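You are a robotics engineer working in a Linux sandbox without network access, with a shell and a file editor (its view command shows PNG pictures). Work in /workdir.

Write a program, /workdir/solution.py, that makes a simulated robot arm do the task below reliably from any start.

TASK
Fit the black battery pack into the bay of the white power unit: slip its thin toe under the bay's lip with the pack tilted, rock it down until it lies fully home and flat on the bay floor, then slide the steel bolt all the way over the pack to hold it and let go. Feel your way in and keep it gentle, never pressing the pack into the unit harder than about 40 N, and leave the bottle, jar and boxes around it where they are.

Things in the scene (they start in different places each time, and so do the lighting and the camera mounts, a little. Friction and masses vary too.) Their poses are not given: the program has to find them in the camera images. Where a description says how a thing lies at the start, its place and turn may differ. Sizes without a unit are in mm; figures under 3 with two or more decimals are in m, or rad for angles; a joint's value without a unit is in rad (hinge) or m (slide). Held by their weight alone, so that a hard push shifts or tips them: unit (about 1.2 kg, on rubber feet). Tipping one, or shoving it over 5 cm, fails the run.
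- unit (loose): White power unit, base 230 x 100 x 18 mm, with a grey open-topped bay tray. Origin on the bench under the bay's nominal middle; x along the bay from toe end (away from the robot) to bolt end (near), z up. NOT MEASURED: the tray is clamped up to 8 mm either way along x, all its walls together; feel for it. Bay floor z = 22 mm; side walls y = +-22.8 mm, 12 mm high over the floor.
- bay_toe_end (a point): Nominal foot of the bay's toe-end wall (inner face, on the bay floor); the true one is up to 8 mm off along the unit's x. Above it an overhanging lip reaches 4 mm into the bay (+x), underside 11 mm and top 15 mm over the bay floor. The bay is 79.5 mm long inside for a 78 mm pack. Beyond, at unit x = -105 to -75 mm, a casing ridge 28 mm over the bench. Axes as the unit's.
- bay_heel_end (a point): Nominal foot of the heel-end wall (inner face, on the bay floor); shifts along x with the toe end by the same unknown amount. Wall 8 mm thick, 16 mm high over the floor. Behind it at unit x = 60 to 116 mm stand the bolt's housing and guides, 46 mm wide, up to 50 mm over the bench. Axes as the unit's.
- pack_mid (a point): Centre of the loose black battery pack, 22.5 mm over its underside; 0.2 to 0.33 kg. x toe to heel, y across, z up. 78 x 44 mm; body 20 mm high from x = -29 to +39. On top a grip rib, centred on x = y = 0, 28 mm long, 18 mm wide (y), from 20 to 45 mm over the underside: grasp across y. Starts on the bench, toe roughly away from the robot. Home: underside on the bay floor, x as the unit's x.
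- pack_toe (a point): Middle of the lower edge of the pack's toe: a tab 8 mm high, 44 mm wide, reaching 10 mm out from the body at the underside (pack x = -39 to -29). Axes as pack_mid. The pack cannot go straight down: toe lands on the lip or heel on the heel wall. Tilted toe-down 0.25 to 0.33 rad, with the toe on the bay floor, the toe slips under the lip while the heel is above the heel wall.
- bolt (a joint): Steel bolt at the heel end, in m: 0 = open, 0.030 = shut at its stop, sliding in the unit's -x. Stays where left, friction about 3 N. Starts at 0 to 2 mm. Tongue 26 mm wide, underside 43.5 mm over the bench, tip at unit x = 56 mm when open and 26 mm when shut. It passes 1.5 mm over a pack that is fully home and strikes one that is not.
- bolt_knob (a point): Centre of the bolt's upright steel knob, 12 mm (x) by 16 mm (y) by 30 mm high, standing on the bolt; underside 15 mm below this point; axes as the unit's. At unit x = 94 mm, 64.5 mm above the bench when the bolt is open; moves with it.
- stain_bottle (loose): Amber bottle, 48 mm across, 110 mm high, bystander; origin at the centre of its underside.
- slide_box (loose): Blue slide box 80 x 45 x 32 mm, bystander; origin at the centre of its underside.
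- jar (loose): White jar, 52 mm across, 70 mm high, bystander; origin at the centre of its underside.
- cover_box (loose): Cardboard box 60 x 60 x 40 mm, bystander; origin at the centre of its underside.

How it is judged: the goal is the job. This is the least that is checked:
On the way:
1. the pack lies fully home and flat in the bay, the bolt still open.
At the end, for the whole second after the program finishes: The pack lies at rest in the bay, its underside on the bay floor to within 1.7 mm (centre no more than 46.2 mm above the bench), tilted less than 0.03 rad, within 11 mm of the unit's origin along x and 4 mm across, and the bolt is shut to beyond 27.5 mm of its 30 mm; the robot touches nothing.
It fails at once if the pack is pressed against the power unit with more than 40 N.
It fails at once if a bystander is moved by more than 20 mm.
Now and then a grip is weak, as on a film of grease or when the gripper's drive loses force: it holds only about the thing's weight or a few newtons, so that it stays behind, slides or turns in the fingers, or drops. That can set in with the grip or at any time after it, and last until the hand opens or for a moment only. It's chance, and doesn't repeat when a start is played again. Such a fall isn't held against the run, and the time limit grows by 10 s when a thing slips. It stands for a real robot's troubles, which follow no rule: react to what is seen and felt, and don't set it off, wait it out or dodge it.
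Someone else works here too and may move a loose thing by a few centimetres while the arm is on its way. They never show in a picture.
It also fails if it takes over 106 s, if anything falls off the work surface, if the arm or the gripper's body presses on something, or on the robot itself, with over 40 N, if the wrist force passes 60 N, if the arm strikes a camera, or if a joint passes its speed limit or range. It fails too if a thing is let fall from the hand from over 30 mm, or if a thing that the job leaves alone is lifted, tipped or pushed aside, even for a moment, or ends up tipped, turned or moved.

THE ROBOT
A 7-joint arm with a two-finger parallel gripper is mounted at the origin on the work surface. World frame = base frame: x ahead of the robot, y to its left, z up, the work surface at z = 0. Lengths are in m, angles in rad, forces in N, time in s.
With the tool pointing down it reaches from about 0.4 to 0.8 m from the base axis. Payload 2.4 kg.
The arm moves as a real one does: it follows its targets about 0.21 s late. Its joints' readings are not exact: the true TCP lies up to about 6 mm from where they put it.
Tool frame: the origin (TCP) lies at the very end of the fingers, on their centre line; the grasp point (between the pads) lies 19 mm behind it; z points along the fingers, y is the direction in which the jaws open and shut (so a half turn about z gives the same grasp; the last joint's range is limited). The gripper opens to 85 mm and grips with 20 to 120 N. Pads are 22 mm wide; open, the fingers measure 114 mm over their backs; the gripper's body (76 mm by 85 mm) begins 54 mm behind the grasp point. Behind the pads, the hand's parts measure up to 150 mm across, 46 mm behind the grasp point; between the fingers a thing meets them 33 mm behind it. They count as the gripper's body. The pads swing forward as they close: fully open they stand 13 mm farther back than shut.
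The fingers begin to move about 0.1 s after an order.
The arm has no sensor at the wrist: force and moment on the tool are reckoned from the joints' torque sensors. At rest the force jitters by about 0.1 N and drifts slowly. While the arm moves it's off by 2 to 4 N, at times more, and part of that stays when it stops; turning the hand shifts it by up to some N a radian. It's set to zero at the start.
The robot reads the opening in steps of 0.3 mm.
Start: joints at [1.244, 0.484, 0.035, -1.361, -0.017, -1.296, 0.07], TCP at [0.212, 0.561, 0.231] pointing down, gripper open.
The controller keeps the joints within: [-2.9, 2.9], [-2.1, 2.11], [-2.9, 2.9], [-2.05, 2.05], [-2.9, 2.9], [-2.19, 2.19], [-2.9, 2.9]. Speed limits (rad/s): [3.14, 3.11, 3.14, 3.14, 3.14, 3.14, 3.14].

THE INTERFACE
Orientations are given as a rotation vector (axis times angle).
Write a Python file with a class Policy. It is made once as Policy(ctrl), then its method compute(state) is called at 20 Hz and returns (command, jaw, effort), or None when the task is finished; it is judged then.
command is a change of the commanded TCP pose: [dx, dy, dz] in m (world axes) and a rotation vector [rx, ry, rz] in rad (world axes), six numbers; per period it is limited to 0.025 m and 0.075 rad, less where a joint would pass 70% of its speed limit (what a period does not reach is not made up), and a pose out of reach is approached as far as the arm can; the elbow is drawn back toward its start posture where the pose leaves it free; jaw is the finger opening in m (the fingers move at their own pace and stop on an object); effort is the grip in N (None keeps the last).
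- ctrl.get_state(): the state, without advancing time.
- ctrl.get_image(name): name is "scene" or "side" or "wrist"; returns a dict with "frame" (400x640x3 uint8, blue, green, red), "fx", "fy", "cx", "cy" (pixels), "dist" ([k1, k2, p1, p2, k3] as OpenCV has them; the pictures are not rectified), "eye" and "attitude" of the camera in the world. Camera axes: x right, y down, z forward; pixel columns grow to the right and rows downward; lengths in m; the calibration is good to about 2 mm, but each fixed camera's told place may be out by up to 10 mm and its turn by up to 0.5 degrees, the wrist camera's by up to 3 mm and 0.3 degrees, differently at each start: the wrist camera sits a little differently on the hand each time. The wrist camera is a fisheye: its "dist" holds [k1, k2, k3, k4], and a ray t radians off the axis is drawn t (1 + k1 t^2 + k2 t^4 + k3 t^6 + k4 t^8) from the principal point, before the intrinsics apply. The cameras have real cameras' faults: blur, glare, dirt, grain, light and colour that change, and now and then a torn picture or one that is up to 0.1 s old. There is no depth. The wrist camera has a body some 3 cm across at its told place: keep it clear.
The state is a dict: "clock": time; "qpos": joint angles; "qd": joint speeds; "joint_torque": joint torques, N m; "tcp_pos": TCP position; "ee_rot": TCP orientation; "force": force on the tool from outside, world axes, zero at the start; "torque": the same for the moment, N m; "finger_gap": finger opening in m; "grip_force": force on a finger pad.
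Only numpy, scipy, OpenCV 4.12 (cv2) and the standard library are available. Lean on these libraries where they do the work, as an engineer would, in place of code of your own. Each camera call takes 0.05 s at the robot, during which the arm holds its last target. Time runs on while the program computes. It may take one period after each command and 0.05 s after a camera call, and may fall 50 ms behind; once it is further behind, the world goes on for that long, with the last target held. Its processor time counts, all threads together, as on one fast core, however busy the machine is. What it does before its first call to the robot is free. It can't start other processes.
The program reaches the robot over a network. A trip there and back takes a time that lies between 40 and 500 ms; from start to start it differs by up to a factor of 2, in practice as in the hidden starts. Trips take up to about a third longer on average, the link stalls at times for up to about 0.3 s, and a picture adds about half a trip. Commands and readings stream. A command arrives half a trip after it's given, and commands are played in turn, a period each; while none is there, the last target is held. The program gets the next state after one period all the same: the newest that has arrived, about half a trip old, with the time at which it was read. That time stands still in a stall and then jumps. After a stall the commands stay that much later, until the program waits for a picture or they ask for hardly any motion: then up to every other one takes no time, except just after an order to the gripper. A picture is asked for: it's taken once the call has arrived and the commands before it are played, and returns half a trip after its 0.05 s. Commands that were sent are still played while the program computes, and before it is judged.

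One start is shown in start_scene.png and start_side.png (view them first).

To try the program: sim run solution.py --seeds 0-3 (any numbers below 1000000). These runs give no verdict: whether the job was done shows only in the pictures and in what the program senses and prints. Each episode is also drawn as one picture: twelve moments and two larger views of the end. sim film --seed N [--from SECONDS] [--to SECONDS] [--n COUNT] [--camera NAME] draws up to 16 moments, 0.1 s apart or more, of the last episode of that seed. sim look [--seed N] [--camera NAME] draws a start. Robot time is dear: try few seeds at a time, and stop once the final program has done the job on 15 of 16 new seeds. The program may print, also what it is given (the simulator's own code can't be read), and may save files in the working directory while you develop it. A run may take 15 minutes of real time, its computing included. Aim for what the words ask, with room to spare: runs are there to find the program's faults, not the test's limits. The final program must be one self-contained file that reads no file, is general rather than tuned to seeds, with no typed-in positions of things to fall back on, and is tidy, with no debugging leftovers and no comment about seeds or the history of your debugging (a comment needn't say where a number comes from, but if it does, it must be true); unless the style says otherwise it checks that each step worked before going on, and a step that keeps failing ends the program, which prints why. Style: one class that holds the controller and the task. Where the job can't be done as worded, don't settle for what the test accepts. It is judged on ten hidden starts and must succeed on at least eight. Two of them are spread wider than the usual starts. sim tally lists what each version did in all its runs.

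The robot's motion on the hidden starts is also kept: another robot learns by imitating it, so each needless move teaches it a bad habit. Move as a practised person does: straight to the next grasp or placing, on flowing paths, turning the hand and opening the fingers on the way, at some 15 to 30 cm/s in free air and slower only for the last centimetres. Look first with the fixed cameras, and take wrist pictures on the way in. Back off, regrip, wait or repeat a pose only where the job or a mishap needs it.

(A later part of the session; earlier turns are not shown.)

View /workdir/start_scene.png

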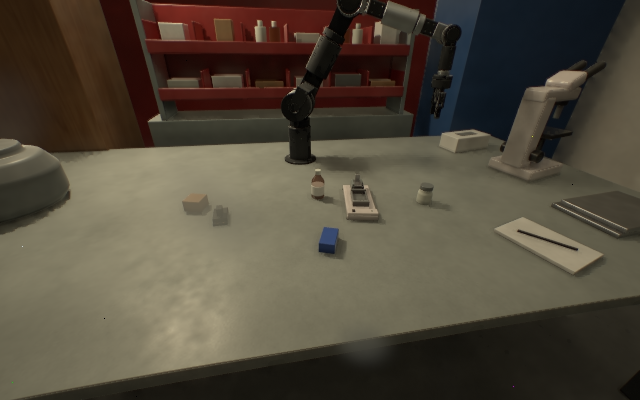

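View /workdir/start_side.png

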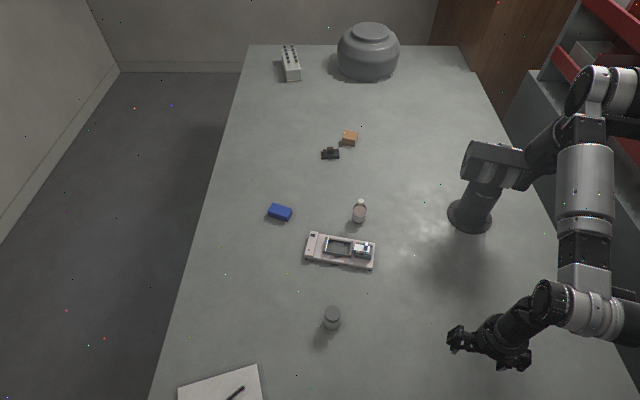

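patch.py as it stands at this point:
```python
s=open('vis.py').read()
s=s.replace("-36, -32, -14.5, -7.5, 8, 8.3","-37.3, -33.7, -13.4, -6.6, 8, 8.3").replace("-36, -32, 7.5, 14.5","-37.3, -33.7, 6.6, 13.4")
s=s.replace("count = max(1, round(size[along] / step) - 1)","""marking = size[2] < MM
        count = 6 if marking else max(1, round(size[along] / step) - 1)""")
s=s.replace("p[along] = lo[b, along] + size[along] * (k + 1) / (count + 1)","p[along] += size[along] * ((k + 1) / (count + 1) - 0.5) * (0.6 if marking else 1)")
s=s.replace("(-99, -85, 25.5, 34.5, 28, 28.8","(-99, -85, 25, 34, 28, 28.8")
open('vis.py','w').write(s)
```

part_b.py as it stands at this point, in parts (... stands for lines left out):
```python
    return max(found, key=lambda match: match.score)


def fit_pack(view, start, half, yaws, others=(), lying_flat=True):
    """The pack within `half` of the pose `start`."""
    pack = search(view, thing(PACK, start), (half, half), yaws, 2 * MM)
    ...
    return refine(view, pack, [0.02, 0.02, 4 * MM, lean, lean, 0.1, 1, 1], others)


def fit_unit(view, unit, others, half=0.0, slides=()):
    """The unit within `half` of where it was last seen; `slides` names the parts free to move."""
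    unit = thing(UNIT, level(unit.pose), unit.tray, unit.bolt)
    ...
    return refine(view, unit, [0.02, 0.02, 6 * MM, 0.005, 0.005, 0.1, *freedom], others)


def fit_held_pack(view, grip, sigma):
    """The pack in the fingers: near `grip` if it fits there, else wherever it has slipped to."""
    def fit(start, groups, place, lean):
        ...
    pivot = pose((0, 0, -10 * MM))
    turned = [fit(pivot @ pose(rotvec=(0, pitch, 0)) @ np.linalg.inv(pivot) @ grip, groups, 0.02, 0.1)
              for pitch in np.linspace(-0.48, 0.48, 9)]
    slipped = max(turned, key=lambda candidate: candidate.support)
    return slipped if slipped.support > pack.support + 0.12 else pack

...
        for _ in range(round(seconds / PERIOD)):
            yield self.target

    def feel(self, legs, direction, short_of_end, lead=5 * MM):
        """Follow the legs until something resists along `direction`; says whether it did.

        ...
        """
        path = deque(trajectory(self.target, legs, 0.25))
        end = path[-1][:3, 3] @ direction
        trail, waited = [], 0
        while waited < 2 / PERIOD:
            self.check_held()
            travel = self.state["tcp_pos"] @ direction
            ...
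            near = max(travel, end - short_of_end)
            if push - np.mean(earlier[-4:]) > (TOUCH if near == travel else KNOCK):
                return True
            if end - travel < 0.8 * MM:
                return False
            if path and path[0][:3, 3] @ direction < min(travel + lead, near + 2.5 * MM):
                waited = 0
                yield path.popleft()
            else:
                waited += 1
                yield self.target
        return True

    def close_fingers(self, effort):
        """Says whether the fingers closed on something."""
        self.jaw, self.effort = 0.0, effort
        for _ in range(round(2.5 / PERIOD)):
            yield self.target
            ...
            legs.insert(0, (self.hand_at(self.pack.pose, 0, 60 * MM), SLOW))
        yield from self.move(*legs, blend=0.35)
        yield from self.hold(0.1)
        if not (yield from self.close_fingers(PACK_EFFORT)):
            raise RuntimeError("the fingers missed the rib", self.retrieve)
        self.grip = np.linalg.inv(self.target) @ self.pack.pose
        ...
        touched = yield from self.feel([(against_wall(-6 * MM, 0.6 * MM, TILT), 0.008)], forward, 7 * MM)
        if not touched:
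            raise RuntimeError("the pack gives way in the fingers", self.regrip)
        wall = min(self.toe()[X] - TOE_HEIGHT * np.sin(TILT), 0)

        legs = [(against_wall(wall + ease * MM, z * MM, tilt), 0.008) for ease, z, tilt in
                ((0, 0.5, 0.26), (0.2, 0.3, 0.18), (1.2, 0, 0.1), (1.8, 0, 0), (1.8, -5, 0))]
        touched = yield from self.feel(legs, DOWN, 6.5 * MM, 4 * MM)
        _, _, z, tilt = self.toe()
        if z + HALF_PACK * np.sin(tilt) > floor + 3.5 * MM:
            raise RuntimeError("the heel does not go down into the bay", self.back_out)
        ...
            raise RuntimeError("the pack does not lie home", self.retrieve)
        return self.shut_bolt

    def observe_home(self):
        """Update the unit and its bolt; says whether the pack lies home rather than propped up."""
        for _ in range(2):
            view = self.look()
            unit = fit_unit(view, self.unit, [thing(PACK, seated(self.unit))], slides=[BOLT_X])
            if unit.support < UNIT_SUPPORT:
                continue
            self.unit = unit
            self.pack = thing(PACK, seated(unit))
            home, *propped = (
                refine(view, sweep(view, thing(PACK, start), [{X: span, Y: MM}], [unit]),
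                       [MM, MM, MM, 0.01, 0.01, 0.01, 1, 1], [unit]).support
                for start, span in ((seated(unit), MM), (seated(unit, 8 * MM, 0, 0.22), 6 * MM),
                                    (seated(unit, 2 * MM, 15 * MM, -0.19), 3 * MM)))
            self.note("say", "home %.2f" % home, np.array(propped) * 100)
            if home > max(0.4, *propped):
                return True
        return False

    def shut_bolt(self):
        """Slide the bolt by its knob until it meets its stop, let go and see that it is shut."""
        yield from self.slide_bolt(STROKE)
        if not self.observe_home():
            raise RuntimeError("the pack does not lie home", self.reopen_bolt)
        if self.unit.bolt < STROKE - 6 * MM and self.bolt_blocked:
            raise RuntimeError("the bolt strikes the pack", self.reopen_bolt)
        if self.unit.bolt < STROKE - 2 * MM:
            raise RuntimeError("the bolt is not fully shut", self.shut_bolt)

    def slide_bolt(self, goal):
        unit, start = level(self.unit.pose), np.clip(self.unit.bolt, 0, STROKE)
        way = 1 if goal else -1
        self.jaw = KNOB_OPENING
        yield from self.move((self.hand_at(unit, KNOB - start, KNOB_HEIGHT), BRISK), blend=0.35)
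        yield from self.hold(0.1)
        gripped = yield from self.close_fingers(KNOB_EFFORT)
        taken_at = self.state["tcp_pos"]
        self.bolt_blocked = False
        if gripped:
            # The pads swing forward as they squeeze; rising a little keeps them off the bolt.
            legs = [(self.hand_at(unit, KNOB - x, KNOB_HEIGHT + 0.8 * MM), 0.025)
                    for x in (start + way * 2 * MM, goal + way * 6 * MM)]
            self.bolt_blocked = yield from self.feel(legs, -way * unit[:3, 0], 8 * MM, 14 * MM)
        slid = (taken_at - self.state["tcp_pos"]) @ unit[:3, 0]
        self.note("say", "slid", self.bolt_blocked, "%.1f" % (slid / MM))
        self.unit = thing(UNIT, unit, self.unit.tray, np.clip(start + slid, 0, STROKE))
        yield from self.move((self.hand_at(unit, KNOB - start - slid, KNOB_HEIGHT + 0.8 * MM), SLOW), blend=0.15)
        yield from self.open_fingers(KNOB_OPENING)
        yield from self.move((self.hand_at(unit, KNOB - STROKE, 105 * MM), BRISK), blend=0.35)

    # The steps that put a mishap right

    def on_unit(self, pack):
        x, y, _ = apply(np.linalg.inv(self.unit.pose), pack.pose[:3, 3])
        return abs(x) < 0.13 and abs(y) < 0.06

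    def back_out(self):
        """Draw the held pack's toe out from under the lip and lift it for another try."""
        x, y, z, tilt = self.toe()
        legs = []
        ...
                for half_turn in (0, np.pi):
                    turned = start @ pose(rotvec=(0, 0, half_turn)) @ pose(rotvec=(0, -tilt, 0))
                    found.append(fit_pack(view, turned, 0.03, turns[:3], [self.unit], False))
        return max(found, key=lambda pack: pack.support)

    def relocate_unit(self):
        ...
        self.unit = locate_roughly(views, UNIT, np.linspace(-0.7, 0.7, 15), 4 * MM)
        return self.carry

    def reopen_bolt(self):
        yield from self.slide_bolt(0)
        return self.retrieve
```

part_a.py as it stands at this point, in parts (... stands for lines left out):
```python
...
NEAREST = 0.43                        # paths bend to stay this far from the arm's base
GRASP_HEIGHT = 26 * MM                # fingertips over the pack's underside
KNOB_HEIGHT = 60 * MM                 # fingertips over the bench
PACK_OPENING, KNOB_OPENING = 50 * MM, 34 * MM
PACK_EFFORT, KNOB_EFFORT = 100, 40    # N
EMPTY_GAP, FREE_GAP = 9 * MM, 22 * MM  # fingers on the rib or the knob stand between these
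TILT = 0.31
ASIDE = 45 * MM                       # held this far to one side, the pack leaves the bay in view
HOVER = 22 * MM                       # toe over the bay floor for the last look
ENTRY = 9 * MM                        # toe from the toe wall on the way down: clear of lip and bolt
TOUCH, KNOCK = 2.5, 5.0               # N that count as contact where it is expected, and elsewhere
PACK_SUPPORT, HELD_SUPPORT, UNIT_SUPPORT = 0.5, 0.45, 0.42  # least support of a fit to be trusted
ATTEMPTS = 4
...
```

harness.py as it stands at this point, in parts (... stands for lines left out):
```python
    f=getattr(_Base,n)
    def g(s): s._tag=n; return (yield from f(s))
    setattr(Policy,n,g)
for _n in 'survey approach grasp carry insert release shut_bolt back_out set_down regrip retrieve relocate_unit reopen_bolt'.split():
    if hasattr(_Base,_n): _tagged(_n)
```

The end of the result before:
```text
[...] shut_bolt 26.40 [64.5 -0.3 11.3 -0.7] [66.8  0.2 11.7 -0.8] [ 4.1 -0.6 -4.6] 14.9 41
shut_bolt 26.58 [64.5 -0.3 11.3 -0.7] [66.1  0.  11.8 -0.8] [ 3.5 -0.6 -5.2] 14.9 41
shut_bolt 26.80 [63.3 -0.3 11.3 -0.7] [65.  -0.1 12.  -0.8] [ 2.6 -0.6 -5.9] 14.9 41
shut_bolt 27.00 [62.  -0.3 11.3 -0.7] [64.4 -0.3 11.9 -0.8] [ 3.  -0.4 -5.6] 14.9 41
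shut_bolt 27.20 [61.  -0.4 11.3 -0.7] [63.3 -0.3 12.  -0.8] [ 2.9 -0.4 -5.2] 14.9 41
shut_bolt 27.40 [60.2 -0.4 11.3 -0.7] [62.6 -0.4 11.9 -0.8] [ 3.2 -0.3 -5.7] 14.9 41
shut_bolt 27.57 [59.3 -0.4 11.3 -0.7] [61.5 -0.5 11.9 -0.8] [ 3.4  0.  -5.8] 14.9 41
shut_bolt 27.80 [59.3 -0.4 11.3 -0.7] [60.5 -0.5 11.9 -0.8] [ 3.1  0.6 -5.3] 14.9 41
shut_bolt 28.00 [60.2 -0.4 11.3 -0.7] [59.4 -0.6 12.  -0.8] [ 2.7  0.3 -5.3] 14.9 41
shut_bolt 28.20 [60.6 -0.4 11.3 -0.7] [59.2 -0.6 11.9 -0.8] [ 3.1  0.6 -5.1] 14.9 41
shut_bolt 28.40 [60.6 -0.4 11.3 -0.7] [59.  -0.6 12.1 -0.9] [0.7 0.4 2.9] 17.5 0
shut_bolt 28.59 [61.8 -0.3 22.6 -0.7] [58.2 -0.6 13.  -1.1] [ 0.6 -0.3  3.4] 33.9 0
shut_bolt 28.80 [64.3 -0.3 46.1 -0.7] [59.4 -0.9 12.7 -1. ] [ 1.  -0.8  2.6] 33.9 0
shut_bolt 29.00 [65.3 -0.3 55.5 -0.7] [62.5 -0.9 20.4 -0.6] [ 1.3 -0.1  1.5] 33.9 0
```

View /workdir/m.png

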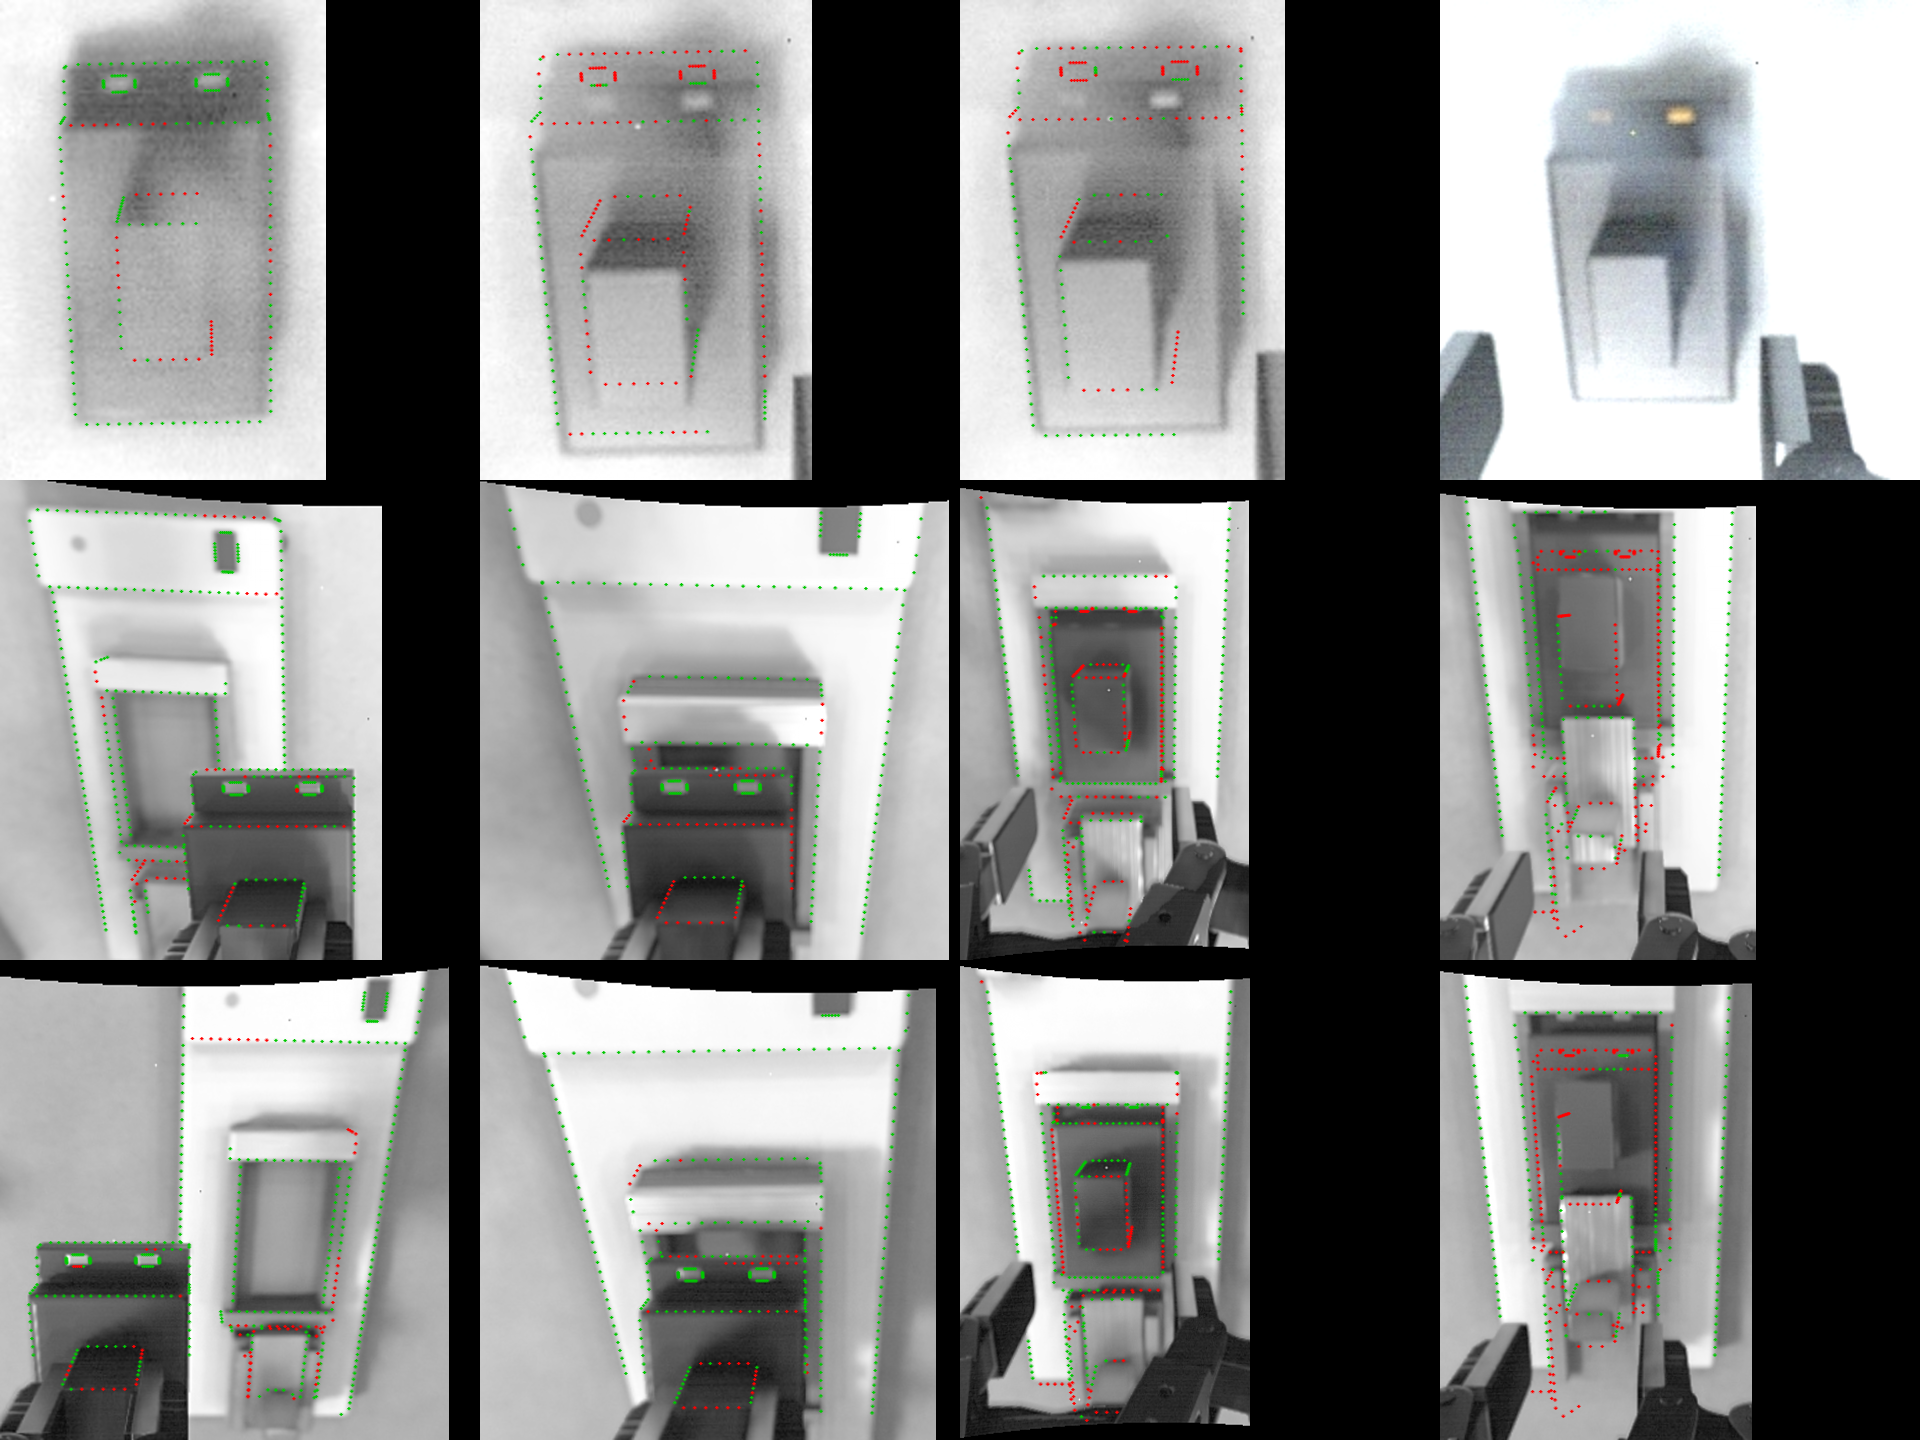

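```bash
cd /workdir; cat > patch.py <<'E'
s=open('part_b.py').read()
def rep(a,b):
    global s
    assert s.count(a)==1,(s.count(a),a); s=s.replace(a,b)
def between(a,b,new):
    global s
    i=s.index(a);j=s.index(b,i);s=s[:i]+new+s[j:]
between("def fit_pack(","def fit_unit(",'''def best_supported(fits):
    return max(fits, key=lambda fit: fit.support)


def fit_pack(view, start, half, yaws, others=(), lying_flat=True):
    """The pack at the pose `start`, or within `half` of it."""
    groups = [{Y: 8 * MM, YAW: 0.15}, {X: 10 * MM, Y: 2 * MM, Z: 6 * MM},
              {Y: 2 * MM, YAW: 0.04, Z: 4 * MM}]
    if not lying_flat:
        groups += [{Y: 4 * MM, ROLL: 0.2}, {X: 4 * MM, PITCH: 0.15, Z: 8 * MM}]
    lean = 0.005 if lying_flat else 0.05
    sigma = [0.02, 0.02, 4 * MM, lean, lean, 0.1, 1, 1]
    unmoved = thing(PACK, start)
    return best_supported(refine(view, sweep(view, pack, groups, others), sigma, others)
                          for pack in (unmoved, search(view, unmoved, (half, half), yaws, 2 * MM)))


''')
between("def fit_unit(","def fit_held_pack(",'''def fit_unit(view, unit, others=(), half=0.0, slides=(), loaded=False):
    """The unit within `half` of where it was last seen.

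    slides: the parts that are free to move; loaded: whether the pack lies in the bay.
    """
    unit = thing(UNIT, level(unit.pose), unit.tray, unit.bolt)
    if half:
        unit = search(view, unit, (half, half), np.linspace(-0.24, 0.24, 9), 2.5 * MM, others)
    along = {X: 8 * MM, TRAY_X: 9 * MM} if TRAY_X in slides else {X: 12 * MM}
    groups = [{Y: 5 * MM, YAW: 0.04, Z: 6 * MM}, along, {X: 2 * MM, Y: MM, Z: 4 * MM}]
    if BOLT_X in slides:
        groups[1][BOLT_X] = 12 * MM
    for spans in groups:
        unit = sweep(view, unit, [spans], [thing(PACK, seated(unit))] if loaded else others)
    freedom = [4 * MM if slide in slides else 0.01 * MM for slide in (TRAY_X, BOLT_X)]
    return refine(view, unit, [0.02, 0.02, 6 * MM, 0.005, 0.005, 0.1, *freedom],
                  [thing(PACK, seated(unit))] if loaded else others)


''')
rep('max(turned, key=lambda candidate: candidate.support)','best_supported(turned)')
rep('max(found, key=lambda pack: pack.support)','best_supported(found)')
rep("def feel(self, legs, direction, short_of_end, lead=5 * MM):","def feel(self, legs, direction, short_of_end, lead=5 * MM, slack=MM):")
rep("        trail, waited = [], 0\n        while waited < 2 / PERIOD:","        trail, advanced = [], self.state[\"clock\"]\n        while self.state[\"clock\"] - advanced < STALLED:")
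rep("if end - travel < 0.8 * MM:","if not path and end - travel < slack:")
rep("                waited = 0\n","                advanced = self.state[\"clock\"]\n")
rep("                waited += 1\n","")
between("        wall = min(self.toe()","        _, _, z, tilt",'''        wall = min(self.toe()[X] - TOE_HEIGHT * np.sin(TILT), MM)

        legs = [(against_wall(wall + ease * MM, z * MM, tilt), 0.008) for ease, z, tilt in
                ((-0.3, 0.5, 0.26), (-0.2, 0.2, 0.18), (0.5, -0.3, 0.1), (0.7, -1.2, 0))]
        yield from self.feel(legs, DOWN, 2 * MM, 4.5 * MM, 2.2 * MM)
''')
between("    def observe_home(","    # The steps that put",'''    def observe_home(self):
        """Update the unit and its bolt; says whether the pack lies home rather than propped up."""
        for half in (0, 0.04):
            view = self.look()
            unit = fit_unit(view, self.unit, half=half, slides=[BOLT_X], loaded=True)
            if unit.support < UNIT_SUPPORT:
                continue
            home, *propped = (
                refine(view, sweep(view, thing(PACK, start), [{X: span, Y: MM}], [unit]),
                       [MM, MM, MM, 0.01, 0.01, 0.01, 1, 1], [unit]).support
                for start, span in ((seated(unit), MM), (seated(unit, 8 * MM, 0, 0.22), 6 * MM),
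                                    (seated(unit, 2 * MM, 15 * MM, -0.19), 3 * MM)))
            self.note("say", "home %.2f" % home, np.array(propped) * 100)
            if home > max(HELD_SUPPORT, *propped):
                self.unit = unit
                return True
        self.pack = thing(PACK, seated(self.unit))
        return False

    def shut_bolt(self):
        """Push the bolt until it meets its stop, draw back and see that it is shut."""
        stopped = yield from self.push_bolt(STROKE)
        if not self.observe_home():
            raise RuntimeError("the pack does not lie home", self.reopen_bolt)
        if stopped and self.unit.bolt < STROKE - 6 * MM:
            raise RuntimeError("the bolt strikes the pack", self.reopen_bolt)
        if self.unit.bolt < STROKE - 1.5 * MM:
            raise RuntimeError("the bolt is not fully shut", self.shut_bolt)

    def push_bolt(self, goal):
        """Pass the knob between the fingers, close them beyond it and push it with their sides.

        A grip on the knob would couple the stiff arm to the unit and could lift it off its feet.
        Says whether the bolt came up against something.
        """
        unit, start = level(self.unit.pose), np.clip(self.unit.bolt, 0, STROKE)
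        way = 1 if goal else -1

        def pushing(bolt, height=KNOB_HEIGHT):
            return self.hand_at(unit, KNOB - bolt + way * KNOB_REACH, height)

        yield from self.open_fingers(KNOB_OPENING)
        yield from self.move((pushing(start - way * 6 * MM), BRISK), blend=0.35)
        yield from self.hold(0.1)
        if (yield from self.close_fingers(3 * MM, PUSH_EFFORT)):
            raise RuntimeError("the fingers closed on the knob", self.withdraw)
        legs = [(pushing(goal + way * 6 * MM, KNOB_HEIGHT - 2 * MM), 0.025)]
        stopped = yield from self.feel(legs, -way * unit[:3, 0], 8 * MM, 16 * MM)
        reached = KNOB + way * KNOB_REACH - offset_of(unit, self.tool())[X]
        self.note("say", "slid", stopped, "%.1f" % (reached / MM))
        self.unit = thing(UNIT, unit, self.unit.tray, np.clip(reached, 0, STROKE))
        yield from self.move((pushing(reached - way * 4 * MM), SLOW),
                             (pushing(reached - way * 4 * MM, 95 * MM), BRISK),
                             (self.hand_at(unit, 40 * MM, 115 * MM), BRISK), blend=0.25)
        yield from self.hold(0.15)
        return stopped

''')
rep("    def reopen_bolt(self):\n        yield from self.slide_bolt(0)\n",'''    def withdraw(self):
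        """Let go of the knob and look at the unit again."""
        yield from self.open_fingers(KNOB_OPENING)
        yield from self.move((raised(self.target, 95 * MM), BRISK),
                             (self.hand_at(level(self.unit.pose), 40 * MM, 115 * MM), BRISK))
        return self.shut_bolt if self.observe_home() else self.reopen_bolt

    def reopen_bolt(self):
        if self.unit.bolt > 3 * MM:
            yield from self.push_bolt(0)
''')
rep("def close_fingers(self, effort):","def close_fingers(self, opening, effort):")
rep("self.jaw, self.effort = 0.0, effort","self.jaw, self.effort = opening, effort")
rep("self.close_fingers(PACK_EFFORT)","self.close_fingers(0.0, PACK_EFFORT)")
open('part_b.py','w').write(s)
s=open('part_a.py').read()
rep("PACK_EFFORT, KNOB_EFFORT = 100, 40 ","PACK_EFFORT, PUSH_EFFORT = 100, 40 ")
rep("PACK_OPENING, KNOB","KNOB_REACH = 17 * MM                  # half the knob plus half a finger, along the bolt\nPACK_OPENING, KNOB")
rep("TOUCH, KNOCK = 2.5, 5.0 ","STALLED = 1.1                         # s without progress that count as contact\nTOUCH, KNOCK = 2.5, 6.0 ")
open('part_a.py','w').write(s)
E
python3 patch.py; cat > go.sh <<'E'
#!/bin/bash
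# usage: go.sh seeds [extra file]
mv data/r_* old/ 2>/dev/null; cat part_a.py part_b.py harness.py $2 > dev.py; sim run dev.py --seeds $1 > out.txt
python3 - <<'P'
import re,subprocess
t=open('out.txt').read()
for b in re.split(r'(?m)^(?=seed \d+: )',t)[1:]:
    m=re.search(r'log (\S+)',b);sd=re.match(r'seed (\d+)',b).group(1)
    print('\n'.join(l for l in b.splitlines() if 'picture' not in l and 'printed' not in l and 'log ' not in l).replace('(forces smoothed over 0.04 s; joint_speed as a share of its limit)',''))
    if m: subprocess.run(['cp',m.group(1),f'data/s{sd}.pkl'])
P
E
chmod +x go.sh; sed -i 's/shut_bolt back_out/shut_bolt withdraw back_out/' harness.py; ./go.sh 4-7; python3 rep.py s data/s[4-7].pkl | grep -v survey;  python3 rep.py t data/s7.pkl release,shut_bolt 3
```

```text
seed 4: ran (40.16 s, 0.78 s of it while the program computed)
  peaks : {'wrist_N': 13.4, 'joint_speed': 0.2}
     25.9 s  setback: the bolt is not fully shut
     30.2 s  setback: the bolt is not fully shut
     34.6 s  setback: the bolt is not fully shut
     38.7 s  giving up: the bolt is not fully shut
seed 5: ran (25.62 s, 0.75 s of it while the program computed)
  peaks : {'wrist_N': 14.8, 'joint_speed': 0.27}
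     24.2 s  the pack is home and the bolt is shut
seed 6: ran (41.78 s, 1.02 s of it while the program computed)
  peaks : {'wrist_N': 12.84, 'joint_speed': 0.2}
     26.6 s  setback: the bolt is not fully shut
     31.3 s  setback: the bolt is not fully shut
     35.8 s  setback: the bolt is not fully shut
     40.4 s  giving up: the bolt is not fully shut
seed 7: ran (87.73 s, 2.62 s of it while the program computed)
  peaks : {'wrist_N': 21.41, 'joint_speed': 0.2}
     27.0 s  setback: the pack does not lie home
     46.4 s  setback: the heel does not go down into the bay
     58.3 s  setback: the fingers closed on the knob
     82.4 s  setback: the fingers closed on the knob
     86.2 s  giving up: the fingers closed on the knob
4 run
data/s4.pkl
  5.2 approach P sup 0.92 [ 569.9 -240.5   -3.6] rpy [  -0.5   -0.5 3006.2]
  6.5 grasp P sup 0.93 [ 569.  -239.6   -6. ] rpy [  -3.9    1.8 3025. ]
  10.8 carry held 0.79 [ 0.8  0.5 25.4  0.5  5.7 -1. ]
  10.8 carry U sup 0.85 [584.  229.8  -7.9] rpy [   1.4   -0.8 2914.2] tray 1.8 bolt -0.0
  12.5 insert held 0.66 [ 1.   0.5 25.8  0.4  5.3 -1.6]
  12.5 insert U sup 0.90 [583.3 227.5  -5.6] rpy [   0.3    0.8 2895. ] tray 1.7 bolt -0.0
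  15.1 insert feel True [  8.9  -0.1   1.2 308.9]
  17.0 insert feel True [  1.8  -0.1   2.4 311.1]
  19.4 insert feel False [-0.6  0.   1.1 20.4]
  20.9 release U sup 0.66 [584.8 227.7  -5.7] rpy [   4.1    2.6 2894.4] tray 1.7 bolt 1.2
  20.9 release home 0.66 [34.2 33.2]
  24.7 shut_bolt feel True 
  24.7 shut_bolt slid True 30.4
  25.9 shut_bolt U sup 0.82 [585.9 227.4  -5.3] rpy [   5.    -0.3 2893.9] tray 1.7 bolt 26.8
  25.9 shut_bolt home 0.66 [40.1 43.6]
  25.9 shut_bolt ## setback: the bolt is not fully shut
  29.0 shut_bolt feel True 
  29.0 shut_bolt slid True 29.3
  30.2 shut_bolt U sup 0.84 [585.9 227.4  -5.4] rpy [   6.5   -0.2 2893.8] tray 1.7 bolt 26.8
  30.2 shut_bolt home 0.62 [46.9 42.2]
  30.2 shut_bolt ## setback: the bolt is not fully shut
  33.2 shut_bolt feel True 
  33.2 shut_bolt slid True 29.3
  34.6 shut_bolt U sup 0.78 [586.3 227.4  -5.4] rpy [   5.9    0.3 2894.5] tray 1.7 bolt 26.5
  34.6 shut_bolt home 0.72 [39.5 40.2]
  34.6 shut_bolt ## setback: the bolt is not fully shut
  37.5 shut_bolt feel True 
  37.5 shut_bolt slid True 28.9
  38.7 shut_bolt U sup 0.83 [585.9 227.4  -5.4] rpy [   5.5    0.1 2893.5] tray 1.7 bolt 26.8
  38.7 shut_bolt home 0.60 [45.9 42.2]
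  38.7 shut_bolt ## giving up: the bolt is not fully shut
data/s5.pkl
  3.9 approach P sup 0.86 [460.4 201.1  -0.2] rpy [  -1.6    1.3 2620.7]
  5.3 grasp P sup 0.83 [459.6 202.1  -3. ] rpy [  -3.3    2.5 2625. ]
  9.5 carry held 0.89 [-0.8  1.3 28.4  0.7 -1.1 -0.3]
  9.5 carry U sup 0.77 [ 448.1 -271.1   -4.9] rpy [  -3.2    0.6 2997.6] tray 9.6 bolt 0.0
  11.2 insert held 0.73 [-0.6  1.4 28.2  2.   2.  -1.6]
  11.2 insert U sup 0.88 [ 446.3 -269.9   -6. ] rpy [   0.    -0.2 3013.2] tray 6.3 bolt 0.0
  13.8 insert feel True [  9.    0.    1.8 309.4]
  15.4 insert feel True [  4.1   0.    3.  314.8]
  17.6 insert feel True [ 1.2 -0.2  2.4 56.3]
  19.1 release U sup 0.73 [ 445.3 -269.9   -5. ] rpy [   0.5    0.5 3015.5] tray 6.3 bolt 4.6
  19.1 release home 0.60 [48.6 35.5]
  22.9 shut_bolt feel True 
  22.9 shut_bolt slid True 31.5
  24.2 shut_bolt U sup 0.84 [ 447.2 -270.3   -5. ] rpy [   1.6    0.2 3016.4] tray 6.3 bolt 29.1
  24.2 shut_bolt home 0.62 [39.4 42.4]
  24.2 shut_bolt ## the pack is home and the bolt is shut
data/s6.pkl
  5.0 approach P sup 0.85 [ 547.8 -189.8    1. ] rpy [   -0.1     0.4 -3101.4]
  6.3 grasp P sup 0.78 [ 547.5 -189.4    0.3] rpy [    0.3     0.2 -3088.6]
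  10.2 carry held 0.70 [ 0.3  1.4 27.6  0.4 -1.2 -0.6]
  10.2 carry U sup 0.73 [550.8 185.3  -1.4] rpy [  -1.3    0.1 3094.9] tray -5.7 bolt -0.0
  11.9 insert held 0.67 [-0.1  1.3 28.   0.4 -0.3 -1.2]
  11.9 insert U sup 0.77 [551.4 183.6  -1.6] rpy [   0.2    2.4 3066.4] tray -5.0 bolt -0.0
  15.0 insert feel True [  8.9  -0.    1.3 309.1]
  16.7 insert feel True [  2.3  -0.    2.4 311.5]
  19.2 insert feel False [ 0.5 -0.1  1.  29.9]
  20.9 release U sup 0.66 [551.7 184.   -0.8] rpy [   0.1   -0.3 3069.9] tray -5.0 bolt 0.2
  20.9 release home 0.56 [38.4 31.6]
  24.9 shut_bolt feel True 
  24.9 shut_bolt slid True 31.0
  26.2 shut_bolt U sup 0.85 [541.4 184.8  -0.6] rpy [   0.4    0.5 3070.2] tray -5.0 bolt 38.3
  26.2 shut_bolt home 0.38 [33.5 33.7]
  26.6 shut_bolt U sup 0.85 [552.7 184.   -0.8] rpy [   0.4    0.5 3070.5] tray -5.0 bolt 26.8
  26.6 shut_bolt home 0.74 [48.5 43.6]
  26.6 shut_bolt ## setback: the bolt is not fully shut
  29.9 shut_bolt feel True 
  29.9 shut_bolt slid True 30.1
  31.3 shut_bolt U sup 0.87 [553.  183.9  -0.6] rpy [   0.9    0.2 3070.3] tray -5.0 bolt 26.4
  31.3 shut_bolt home 0.68 [40.4 43.1]
  31.3 shut_bolt ## setback: the bolt is not fully shut
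  34.4 shut_bolt feel True 
  34.4 shut_bolt slid True 29.8
  35.8 shut_bolt U sup 0.86 [553.1 183.9  -0.7] rpy [   0.6    0.6 3070.2] tray -5.0 bolt 26.5
  35.8 shut_bolt home 0.73 [60.2 53.9]
  35.8 shut_bolt ## setback: the bolt is not fully shut
  39.0 shut_bolt feel True 
  39.0 shut_bolt slid True 29.7
  40.4 shut_bolt U sup 0.86 [553.2 183.9  -0.8] rpy [   0.9    0.9 3070.2] tray -5.0 bolt 26.4
  40.4 shut_bolt home 0.77 [62.  40.7]
  40.4 shut_bolt ## giving up: the bolt is not fully shut
data/s7.pkl
  4.1 approach P sup 0.75 [508.5  90.7   0.8] rpy [   0.8   -0.2 3099.5]
  5.5 grasp P sup 0.82 [507.7  91.3  -0.9] rpy [  -1.3   -1.7 3115.2]
  9.4 carry held 0.84 [-0.8 -0.4 28.6  1.5  2.1 -0.8]
  9.4 carry U sup 0.80 [ 563.  -226.3   -2.9] rpy [  -3.     3.6 2970.2] tray 1.0 bolt 0.0
  11.1 insert held 0.81 [-0.5 -0.2 28.4  2.5  6.8 -2.6]
  11.1 insert U sup 0.94 [ 561.8 -225.4   -2.7] rpy [  -1.9    2.  2980.2] tray 0.5 bolt 0.0
  14.7 insert feel True [  9.   -0.    1.  309.4]
  16.8 insert feel True [  1.9  -0.    2.2 311.5]
  19.3 insert feel False [-0.  -0.   1.1 18.9]
  20.8 release U sup 0.61 [ 562.3 -225.2   -2.2] rpy [  -2.9    1.9 2985.1] tray 0.5 bolt 1.9
  20.8 release home 0.52 [33.3 22.8]
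  25.3 shut_bolt feel True 
  25.3 shut_bolt slid True 31.3
  26.6 shut_bolt U sup 0.73 [ 564.4 -225.5   -2.4] rpy [   0.6    1.6 2982.8] tray 0.5 bolt 26.7
  26.6 shut_bolt home 0.44 [41.8 39.7]
  27.0 shut_bolt U sup 0.80 [ 563.6 -225.4   -2.4] rpy [  -0.5    0.3 2982.7] tray 0.5 bolt 27.3
  27.0 shut_bolt home 0.44 [44.4 28. ]
  27.0 shut_bolt ## setback: the pack does not lie home
  31.0 reopen_bolt feel True 
  31.0 reopen_bolt slid True 1.4
  33.6 retrieve U sup 0.81 [ 562.2 -225.2   -2.3] rpy [  -4.    -1.6 2982.9] tray 0.8 bolt 1.4
  33.6 retrieve P sup 0.36 [ 553.8 -220.8    5.4] rpy [  -0.4   -0.3 2980.2]
  33.6 retrieve P sup 0.36 [ 553.8 -220.8    5.4] rpy [  -0.4   -0.3 2980.2]
  33.6 retrieve P sup 0.83 [ 563.1 -225.9   26. ] rpy [ -27.8    7.6 2976.2]
  33.6 retrieve P sup 0.55 [ 558.4 -225.7   26.6] rpy [   2.    95.3 -155.3]
  33.6 retrieve P sup 0.52 [ 568.8 -230.    39.6] rpy [   3.5 -106.7 2985.8]
  33.6 retrieve P sup 0.69 [ 557.4 -224.8   26.6] rpy [  37.7  -79.6 -167.9]
  33.6 retrieve P sup 0.46 [ 560.7 -224.2   26.3] rpy [-100.8  307.1 2936.9]
  33.6 retrieve P sup 0.59 [ 558.  -228.2   40.5] rpy [  -1.6  175.1 -148.7]
  33.6 retrieve P sup 0.44 [ 574.  -229.3   40.2] rpy [ -86.7   64.1 2969. ]
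  33.6 retrieve P sup 0.57 [ 558.3 -228.4   41. ] rpy [  -4.7  174.8 -147.4]
  35.5 grasp P sup 0.51 [ 562.2 -223.3   22.5] rpy [ 101.6   -4.5 2987.8]
  39.6 insert held 0.65 [ 0.2 -2.  26.4 -0.  -1.6 -2.5]
  39.6 insert U sup 0.93 [ 561.3 -225.    -2.4] rpy [  -1.1    2.3 2978.8] tray 0.4 bolt 1.4
  42.3 insert feel True [  9.4   0.4   4.2 310.5]
  45.0 insert feel True [ -0.2   0.3   5.4 313.4]
  46.4 insert feel True [ -1.2  -0.    5.2 194.8]
  46.4 insert ## setback: the heel does not go down into the bay
  48.4 insert held 0.73 [ 0.  -2.1 27.   0.1 -3.4 -3.8]
  48.4 insert U sup 0.97 [ 561.9 -224.8   -2.4] rpy [  -1.9    2.2 2978.6] tray 0.5 bolt 1.4
  50.9 insert feel True [  9.1   0.2   4.1 309.5]
  53.1 insert feel True [  0.4   0.1   5.2 310.4]
  55.3 insert feel True [-1.2 -0.2  4.7 71.7]
  56.9 release U sup 0.65 [ 562.8 -224.1   -2.3] rpy [  -2.3    5.  2983.5] tray 0.5 bolt 11.8
  56.9 release home 0.59 [29.1 23.8]
  58.3 shut_bolt ## setback: the fingers closed on the knob
  60.1 withdraw U sup 0.64 [ 565.  -224.5   -2.5] rpy [  -2.2    1.5 2983.5] tray 0.5 bolt 7.9
  60.1 withdraw home 0.38 [45.3 33. ]
  60.4 withdraw U sup 0.77 [ 563.6 -224.3   -2.3] rpy [  -2.1   -1.3 2983.1] tray 0.5 bolt 9.5
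  60.4 withdraw home 0.44 [40.8 28. ]
  63.6 reopen_bolt feel True 
  63.6 reopen_bolt slid True 1.1
  66.2 retrieve U sup 0.81 [ 562.9 -224.3   -2.3] rpy [  -2.7   -2.5 2982.4] tray 1.0 bolt 1.1
  66.2 retrieve P sup 0.35 [ 554. -220.    3.] rpy [  -0.4   -0.1 2982.6]
  66.2 retrieve P sup 0.35 [ 554. -220.    3.] rpy [  -0.4   -0.1 2982.6]
  66.2 retrieve P sup 0.74 [ 563.3 -224.7   23.2] rpy [ -33.     7.6 2977.2]
  66.2 retrieve P sup 0.44 [ 558.9 -225.    37.2] rpy [-149.   122.2 -141.1]
  66.2 retrieve P sup 0.51 [ 569.4 -228.1   38.9] rpy [ -73.4 -143.6 3003. ]
  66.2 retrieve P sup 0.57 [ 560.9 -224.3   35.2] rpy [ 155.7 -180.4 -194.8]
  66.2 retrieve P sup 0.38 [ 559.6 -224.6   35.1] rpy [ 145.3  102.4 2965.1]
  66.2 retrieve P sup 0.55 [ 558.8 -228.5   40.7] rpy [ -39.2  186.7 -130.6]
  66.2 retrieve P sup 0.56 [ 564.9 -229.3   41.1] rpy [  20.1  -49.4 2994.9]
  66.2 retrieve P sup 0.51 [ 559.3 -228.2   42. ] rpy [   6.1  185.9 -129.6]
  68.1 grasp P sup 0.42 [ 562.8 -221.8   21.3] rpy [  70.3   -7.3 2984.9]
  68.5 grasp P sup 0.80 [ 562.1 -224.1   20.1] rpy [ -38.1   -3.  2975.4]
  72.5 insert held 0.81 [ 0.1  0.4 26.6  1.2  4.1 -0.6]
  72.5 insert U sup 0.91 [ 561.9 -224.1   -2.5] rpy [  -1.1    2.3 2977.2] tray 0.5 bolt 1.1
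  75.3 insert feel True [  8.9  -0.    1.4 309. ]
  77.0 insert feel True [  2.   -0.1   2.6 310.5]
  79.5 insert feel True [ 0.  -0.   1.5 16.9]
  81.1 release U sup 0.68 [ 562.2 -223.9   -2.1] rpy [  -2.7    0.1 2984.3] tray 0.5 bolt 12.4
  81.1 release home 0.52 [39.7 23.4]
  82.4 shut_bolt ## setback: the fingers closed on the knob
  84.3 withdraw U sup 0.64 [ 552.7 -222.4   -2.7] rpy [  -1.6    1.2 2983.1] tray 0.5 bolt 20.2
  84.3 withdraw home 0.27 [37.  33.8]
  84.7 withdraw U sup 0.76 [ 563.5 -224.2   -2.3] rpy [  -2.2   -1.7 2983.1] tray 0.5 bolt 9.4
  84.7 withdraw home 0.55 [34.9 21.4]
  86.2 shut_bolt ## giving up: the fingers closed on the knob
release 19.37 [ 0.2  0.  -0.2 -0. ] [-0.1 -0.   1.1  1.4] [0. 0. 0.] 15.7 98
release 19.52 [ 0.2  0.  -0.2 -0. ] [-0.1  0.   1.1  0.3] [0.3 0.3 0.7] 15.7 99
release 19.68 [ 0.4  0.   0.3 -0. ] [-0.1 -0.   0.6 -0. ] [ 0.5  0.4 -2.4] 24.0 0
release 19.82 [ 2.   0.   5.3 -0.2] [ 0.3 -0.   0.3 -0. ] [ 0.1  0.6 -2.8] 45.3 0
release 19.96 [ 9.   0.  13.4 -0.5] [ 0.2 -0.   0.3 -0.1] [ 0.1  0.7 -2.8] 50.1 0
release 20.12 [24.8  0.  19.3 -0.7] [ 0.4 -0.1  1.7 -0.2] [-0.1  0.4 -2.9] 50.1 0
release 20.27 [40.   0.  21.3 -0.7] [ 2.5 -0.3  6.8 -0.4] [-1.2  1.1 -2.8] 50.1 0
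release 20.42 [45.7  0.  21.8 -0.7] [10.  -0.5 13.4 -0.5] [-0.2  1.2 -1.6] 50.1 0
shut_bolt 20.98 [52.5  0.  20.7 -0.7] [44.5  0.1 22.4 -0.8] [-0.   0.8 -1.8] 50.1 0
shut_bolt 21.14 [69.4  0.1 17.9 -0.7] [45.3 -0.1 22.2 -0.8] [ 0.6  1.4 -2. ] 50.1 0
shut_bolt 21.26 [92.9  0.1 14.  -0.7] [46.4 -0.1 22.1 -0.8] [ 0.2  1.4 -2.1] 38.0 0
shut_bolt 21.45 [109.2   0.1  11.3  -0.7] [57.  -0.1 20.3 -0.8] [-0.7  0.6 -1.3] 33.9 0
shut_bolt 21.59 [115.4   0.1  10.3  -0.7] [73.3  0.  17.8 -0.7] [-0.2  0.8 -2.9] 33.9 0
shut_bolt 21.75 [115.4   0.1  10.3  -0.7] [91.2  0.1 15.1 -0.8] [-0.3  0.9 -2.5] 33.9 0
shut_bolt 21.91 [115.4   0.1  10.3  -0.7] [105.9   0.1  12.8  -0.7] [-0.6  1.  -2.5] 33.9 0
shut_bolt 22.00 [115.4   0.1  10.3  -0.7] [110.8   0.1  11.9  -0.8] [-0.2  1.  -2.3] 33.9 0
shut_bolt 22.19 [115.4   0.1  10.3  -0.7] [114.1   0.1  11.2  -0.8] [ 0.3  1.1 -3.1] 18.2 0
shut_bolt 22.33 [114.6   0.1  10.2  -0.7] [114.8   0.   10.9  -0.8] [-0.   1.  -2.3] 3.0 0
shut_bolt 22.50 [111.6   0.1  10.1  -0.7] [115.1   0.   10.9  -0.8] [-0.3  1.1 -2.2] 3.0 0
shut_bolt 22.64 [107.9   0.1   9.9  -0.7] [115.2   0.1  11.   -0.8] [-0.3  0.7 -2.2] 3.0 0
shut_bolt 22.78 [104.1   0.1   9.7  -0.7] [115.3   0.   11.   -0.8] [-0.5  0.7 -2.3] 3.0 0
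shut_bolt 22.95 [100.4   0.    9.5  -0.7] [113.3   0.   11.3  -0.9] [ 0.3  1.5 -1.9] 3.0 0
shut_bolt 23.06 [96.6  0.   9.3 -0.7] [110.8   0.2  11.2  -0.9] [ 0.5  1.1 -2. ] 3.0 0
shut_bolt 23.24 [92.9  0.   9.1 -0.7] [107.7   0.5  10.5  -0.6] [ 3.5 -0.1  0.4] 3.0 2
shut_bolt 23.40 [89.1 -0.   9.  -0.7] [103.5   0.7  10.3  -0.7] [ 4.5 -0.1 -0. ] 3.0 2
shut_bolt 23.55 [85.4 -0.   8.8 -0.7] [99.1  0.6 10.3 -0.8] [4.4 1.5 0.2] 3.0 2
shut_bolt 23.70 [81.7 -0.1  8.6 -0.7] [95.3  0.5 10.  -0.8] [2.6 2.1 0.4] 3.0 2
shut_bolt 23.83 [81.7 -0.1  8.6 -0.7] [92.   0.4  9.8 -0.8] [2.9 2.3 0.6] 3.0 2
shut_bolt 24.00 [81.7 -0.1  8.6 -0.7] [87.8  0.3  9.6 -0.8] [ 4.4  2.5 -0.1] 3.0 2
shut_bolt 24.15 [81.7 -0.1  8.6 -0.7] [84.1  0.1  9.4 -0.8] [3.5 2.7 0.3] 3.0 2
shut_bolt 24.28 [80.4 -0.1  8.5 -0.7] [82.3  0.   9.2 -0.8] [3.6 2.2 0.5] 3.0 2
shut_bolt 24.43 [80.4 -0.1  8.5 -0.7] [81.8 -0.   9.2 -0.8] [ 3.6  3.2 -0.4] 3.0 2
shut_bolt 24.59 [79.2 -0.1  8.5 -0.7] [81.4 -0.1  9.3 -0.8] [ 3.9  3.6 -0.8] 3.0 2
shut_bolt 24.74 [79.2 -0.1  8.5 -0.7] [80.5 -0.1  9.2 -0.8] [3.7 4.  0.3] 3.0 2
shut_bolt 24.91 [77.9 -0.1  8.4 -0.7] [80.3 -0.2  9.2 -0.8] [3.1 3.9 0.2] 3.0 2
shut_bolt 25.05 [77.9 -0.1  8.4 -0.7] [79.9 -0.2  9.1 -0.7] [5.2 4.1 2.5] 3.0 3
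shut_bolt 25.14 [77.9 -0.1  8.4 -0.7] [79.9 -0.2  9.1 -0.6] [5.8 4.  3.4] 3.0 3
shut_bolt 25.34 [79.9 -0.1  9.7 -0.7] [80.  -0.2  8.9 -0.4] [8.5 3.2 6.6] 3.0 4
shut_bolt 25.47 [83.5 -0.  22.4 -0.7] [80.  -0.2  8.9 -0.3] [9.4 3.3 7.6] 3.0 5
shut_bolt 25.64 [79.3 -0.1 42.7 -0.7] [80.  -0.2  8.9 -0.3] [9.8 3.7 7.8] 3.0 5
shut_bolt 25.74 [61.7 -0.1 55.4 -0.7] [79.9 -0.4  9.2 -0.4] [ 3.5  4.1 -4.2] 3.0 2
shut_bolt 25.94 [44.5 -0.2 63.3 -0.7] [81.5 -2.1 21.6 -0.6] [ 1.   0.9 -3.1] 3.0 0
shut_bolt 26.09 [40.3 -0.3 65.3 -0.7] [77.1 -1.1 39.8 -0.9] [ 0.3  1.4 -2.6] 3.0 0
release 55.31 [-1.3 -0.6  3.3  0.9] [-1.2 -0.7  4.9  7.2] [2.3 0.9 5.1] 15.7 98
release 55.39 [-1.3 -0.6  3.3  0.9] [-1.2 -0.8  5.   6. ] [2.9 0.6 6.1] 15.7 98
release 55.58 [-1.3 -0.6  3.3  0.9] [-1.3 -0.8  5.   3.3] [ 4.  -0.4  8.4] 15.7 98
release 55.73 [-0.6 -0.8  4.8  0.8] [-1.7 -1.1  4.4  1.4] [-0.6  0.6 -2.4] 27.6 0
release 55.89 [ 2.8 -1.5 10.8  0.6] [-1.5 -1.2  3.6  1. ] [-0.2  1.7 -2.6] 49.6 0
release 56.06 [14.7 -2.3 18.   0.4] [-1.5 -0.8  3.8  0.8] [-0.2  1.3 -3.1] 50.1 0
release 56.21 [32.2 -2.5 21.8  0.3] [-0.8 -0.9  5.5  0.7] [ 0.7  2.1 -2.8] 50.1 0
release 56.36 [43.4 -2.6 23.   0.3] [ 2.5 -1.5 10.6  0.4] [-1.6  1.2 -2.3] 50.1 0
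shut_bolt 56.51 [46.4 -2.6 22.9  0.3] [13.5 -2.2 16.9  0.4] [-0.1  1.8 -2.9] 50.1 0
shut_bolt 57.11 [56.4 -2.7 20.9  0.3] [44.5 -2.7 23.6  0.3] [-0.3  1.1 -1.7] 50.1 0
shut_bolt 57.27 [76.6 -2.9 16.8  0.3] [45.  -2.6 23.6  0.3] [-0.7  0.6 -1.8] 50.1 0
shut_bolt 57.38 [95.3 -3.1 13.1  0.3] [46.4 -2.7 23.3  0.2] [-1.3  1.1 -2.4] 35.7 0
shut_bolt 57.57 [104.   -3.2  11.3   0.3] [58.  -2.8 21.   0.2] [-1.   0.7 -1.4] 33.9 0
shut_bolt 57.70 [104.6  -3.2  11.2   0.3] [73.9 -2.9 18.   0.3] [-0.   0.6 -2.4] 33.9 0
shut_bolt 57.81 [104.6  -3.2  11.2   0.3] [86.9 -3.  15.6  0.3] [ 0.4  0.8 -2. ] 33.9 0
shut_bolt 58.02 [104.6  -3.2  11.2   0.3] [100.8  -3.1  12.9   0.3] [ 0.7  1.7 -3. ] 33.9 0
shut_bolt 58.17 [104.6  -3.2  11.2   0.3] [103.2  -3.2  12.2   0.2] [ 0.5  1.6 -2.1] 22.0 0
release 79.53 [ 0.3 -1.2  0.4 -0. ] [ 0.1 -1.2  1.7  1.7] [-0.1  1.2  0.6] 15.9 98
release 79.67 [ 0.3 -1.2  0.4 -0. ] [ 0.1 -1.2  1.7  0.5] [0.1 0.7 2.1] 15.9 99
release 79.79 [ 0.3 -1.2  0.4 -0. ] [-0.  -1.1  1.8  0.1] [0.4 0.4 4.5] 15.9 99
release 79.96 [ 0.8 -1.1  2.1 -0. ] [ 0.3 -1.2  1.  -0. ] [-1.5  0.5 -2.2] 39.2 0
release 80.12 [ 2.6 -0.9  8.7 -0.2] [ 0.3 -1.2  1.1 -0.1] [-1.3  0.3 -2.2] 50.1 0
release 80.27 [11.7 -0.6 17.1 -0.3] [ 0.3 -1.2  1.1 -0.1] [-1.4  0.2 -2.2] 50.1 0
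release 80.41 [28.4 -0.6 22.1 -0.4] [ 0.7 -1.2  3.2 -0.2] [-0.8  1.  -1.7] 50.1 0
release 80.57 [41.9 -0.6 23.4 -0.4] [ 3.5 -1.1  9.6 -0.4] [ 0.   2.  -2.1] 50.1 0
shut_bolt 80.72 [46.4 -0.6 23.5 -0.4] [13.3 -0.8 16.9 -0.3] [ 0.1  0.9 -2.1] 50.1 0
shut_bolt 81.34 [56.5 -0.6 21.6 -0.4] [44.7 -0.7 24.2 -0.5] [-1.1  1.  -1.8] 50.1 0
shut_bolt 81.49 [76.6 -0.6 17.6 -0.4] [45.1 -0.7 24.2 -0.5] [-1.   0.6 -2. ] 48.6 0
shut_bolt 81.63 [95.3 -0.6 14.  -0.4] [48.3 -0.7 23.6 -0.6] [-1.  -0.1 -2.8] 34.2 0
shut_bolt 81.78 [103.9  -0.6  12.3  -0.4] [59.7 -0.7 21.3 -0.5] [-0.9  1.2 -2.2] 33.9 0
shut_bolt 81.91 [104.5  -0.6  12.1  -0.4] [75.  -0.6 18.5 -0.5] [ 0.3  1.1 -1.7] 33.9 0
shut_bolt 82.08 [104.5  -0.6  12.1  -0.4] [92.7 -0.5 15.4 -0.4] [ 0.3  1.5 -2.5] 33.9 0
shut_bolt 82.21 [104.5  -0.6  12.1  -0.4] [100.3  -0.6  13.9  -0.5] [-0.3  1.4 -2.2] 33.9 0
shut_bolt 82.39 [104.5  -0.6  12.1  -0.4] [103.2  -0.6  13.1  -0.5] [ 0.1  0.7 -2.7] 19.5 0
shut_bolt 84.88 [45.2 -0.8 62.8 -0.4] [40.  -0.9 67.9 -0.5] [ 0.9  0.9 -1.9] 33.9 0
shut_bolt 85.03 [58.4 -0.8 51.8 -0.4] [39.9 -0.9 67.8 -0.5] [ 0.9  1.  -2.1] 33.9 0
shut_bolt 85.17 [76.9 -0.7 36.4 -0.4] [40.4 -1.  66.7 -0.6] [ 0.5  1.2 -1.5] 33.9 0
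shut_bolt 85.33 [94.  -0.6 22.1 -0.4] [48.2 -1.3 59.5 -0.4] [ 0.   0.5 -1.5] 33.9 0
shut_bolt 85.47 [104.   -0.6  13.8  -0.4] [60.  -0.1 50.5 -0.5] [-0.2  1.7 -0.4] 33.9 0
shut_bolt 85.57 [106.3  -0.6  11.9  -0.4] [69.5 -0.1 42.8 -0.5] [-0.7  1.5 -2. ] 33.9 0
shut_bolt 85.75 [106.3  -0.6  11.9  -0.4] [89.6 -0.1 26.4 -0.3] [-0.2  1.3 -2.7] 33.9 0
shut_bolt 85.92 [106.3  -0.6  11.9  -0.4] [101.3  -0.2  16.8  -0.4] [-0.   0.4 -2.5] 33.9 0
shut_bolt 86.08 [106.3  -0.6  11.9  -0.4] [104.6  -0.4  13.8  -0.5] [ 0.4  0.6 -2.6] 29.3 0
shut_bolt 86.22 [106.3  -0.6  11.9  -0.4] [105.2  -0.8  13.4  -0.6] [1.4 0.1 2.6] 14.4 39
```

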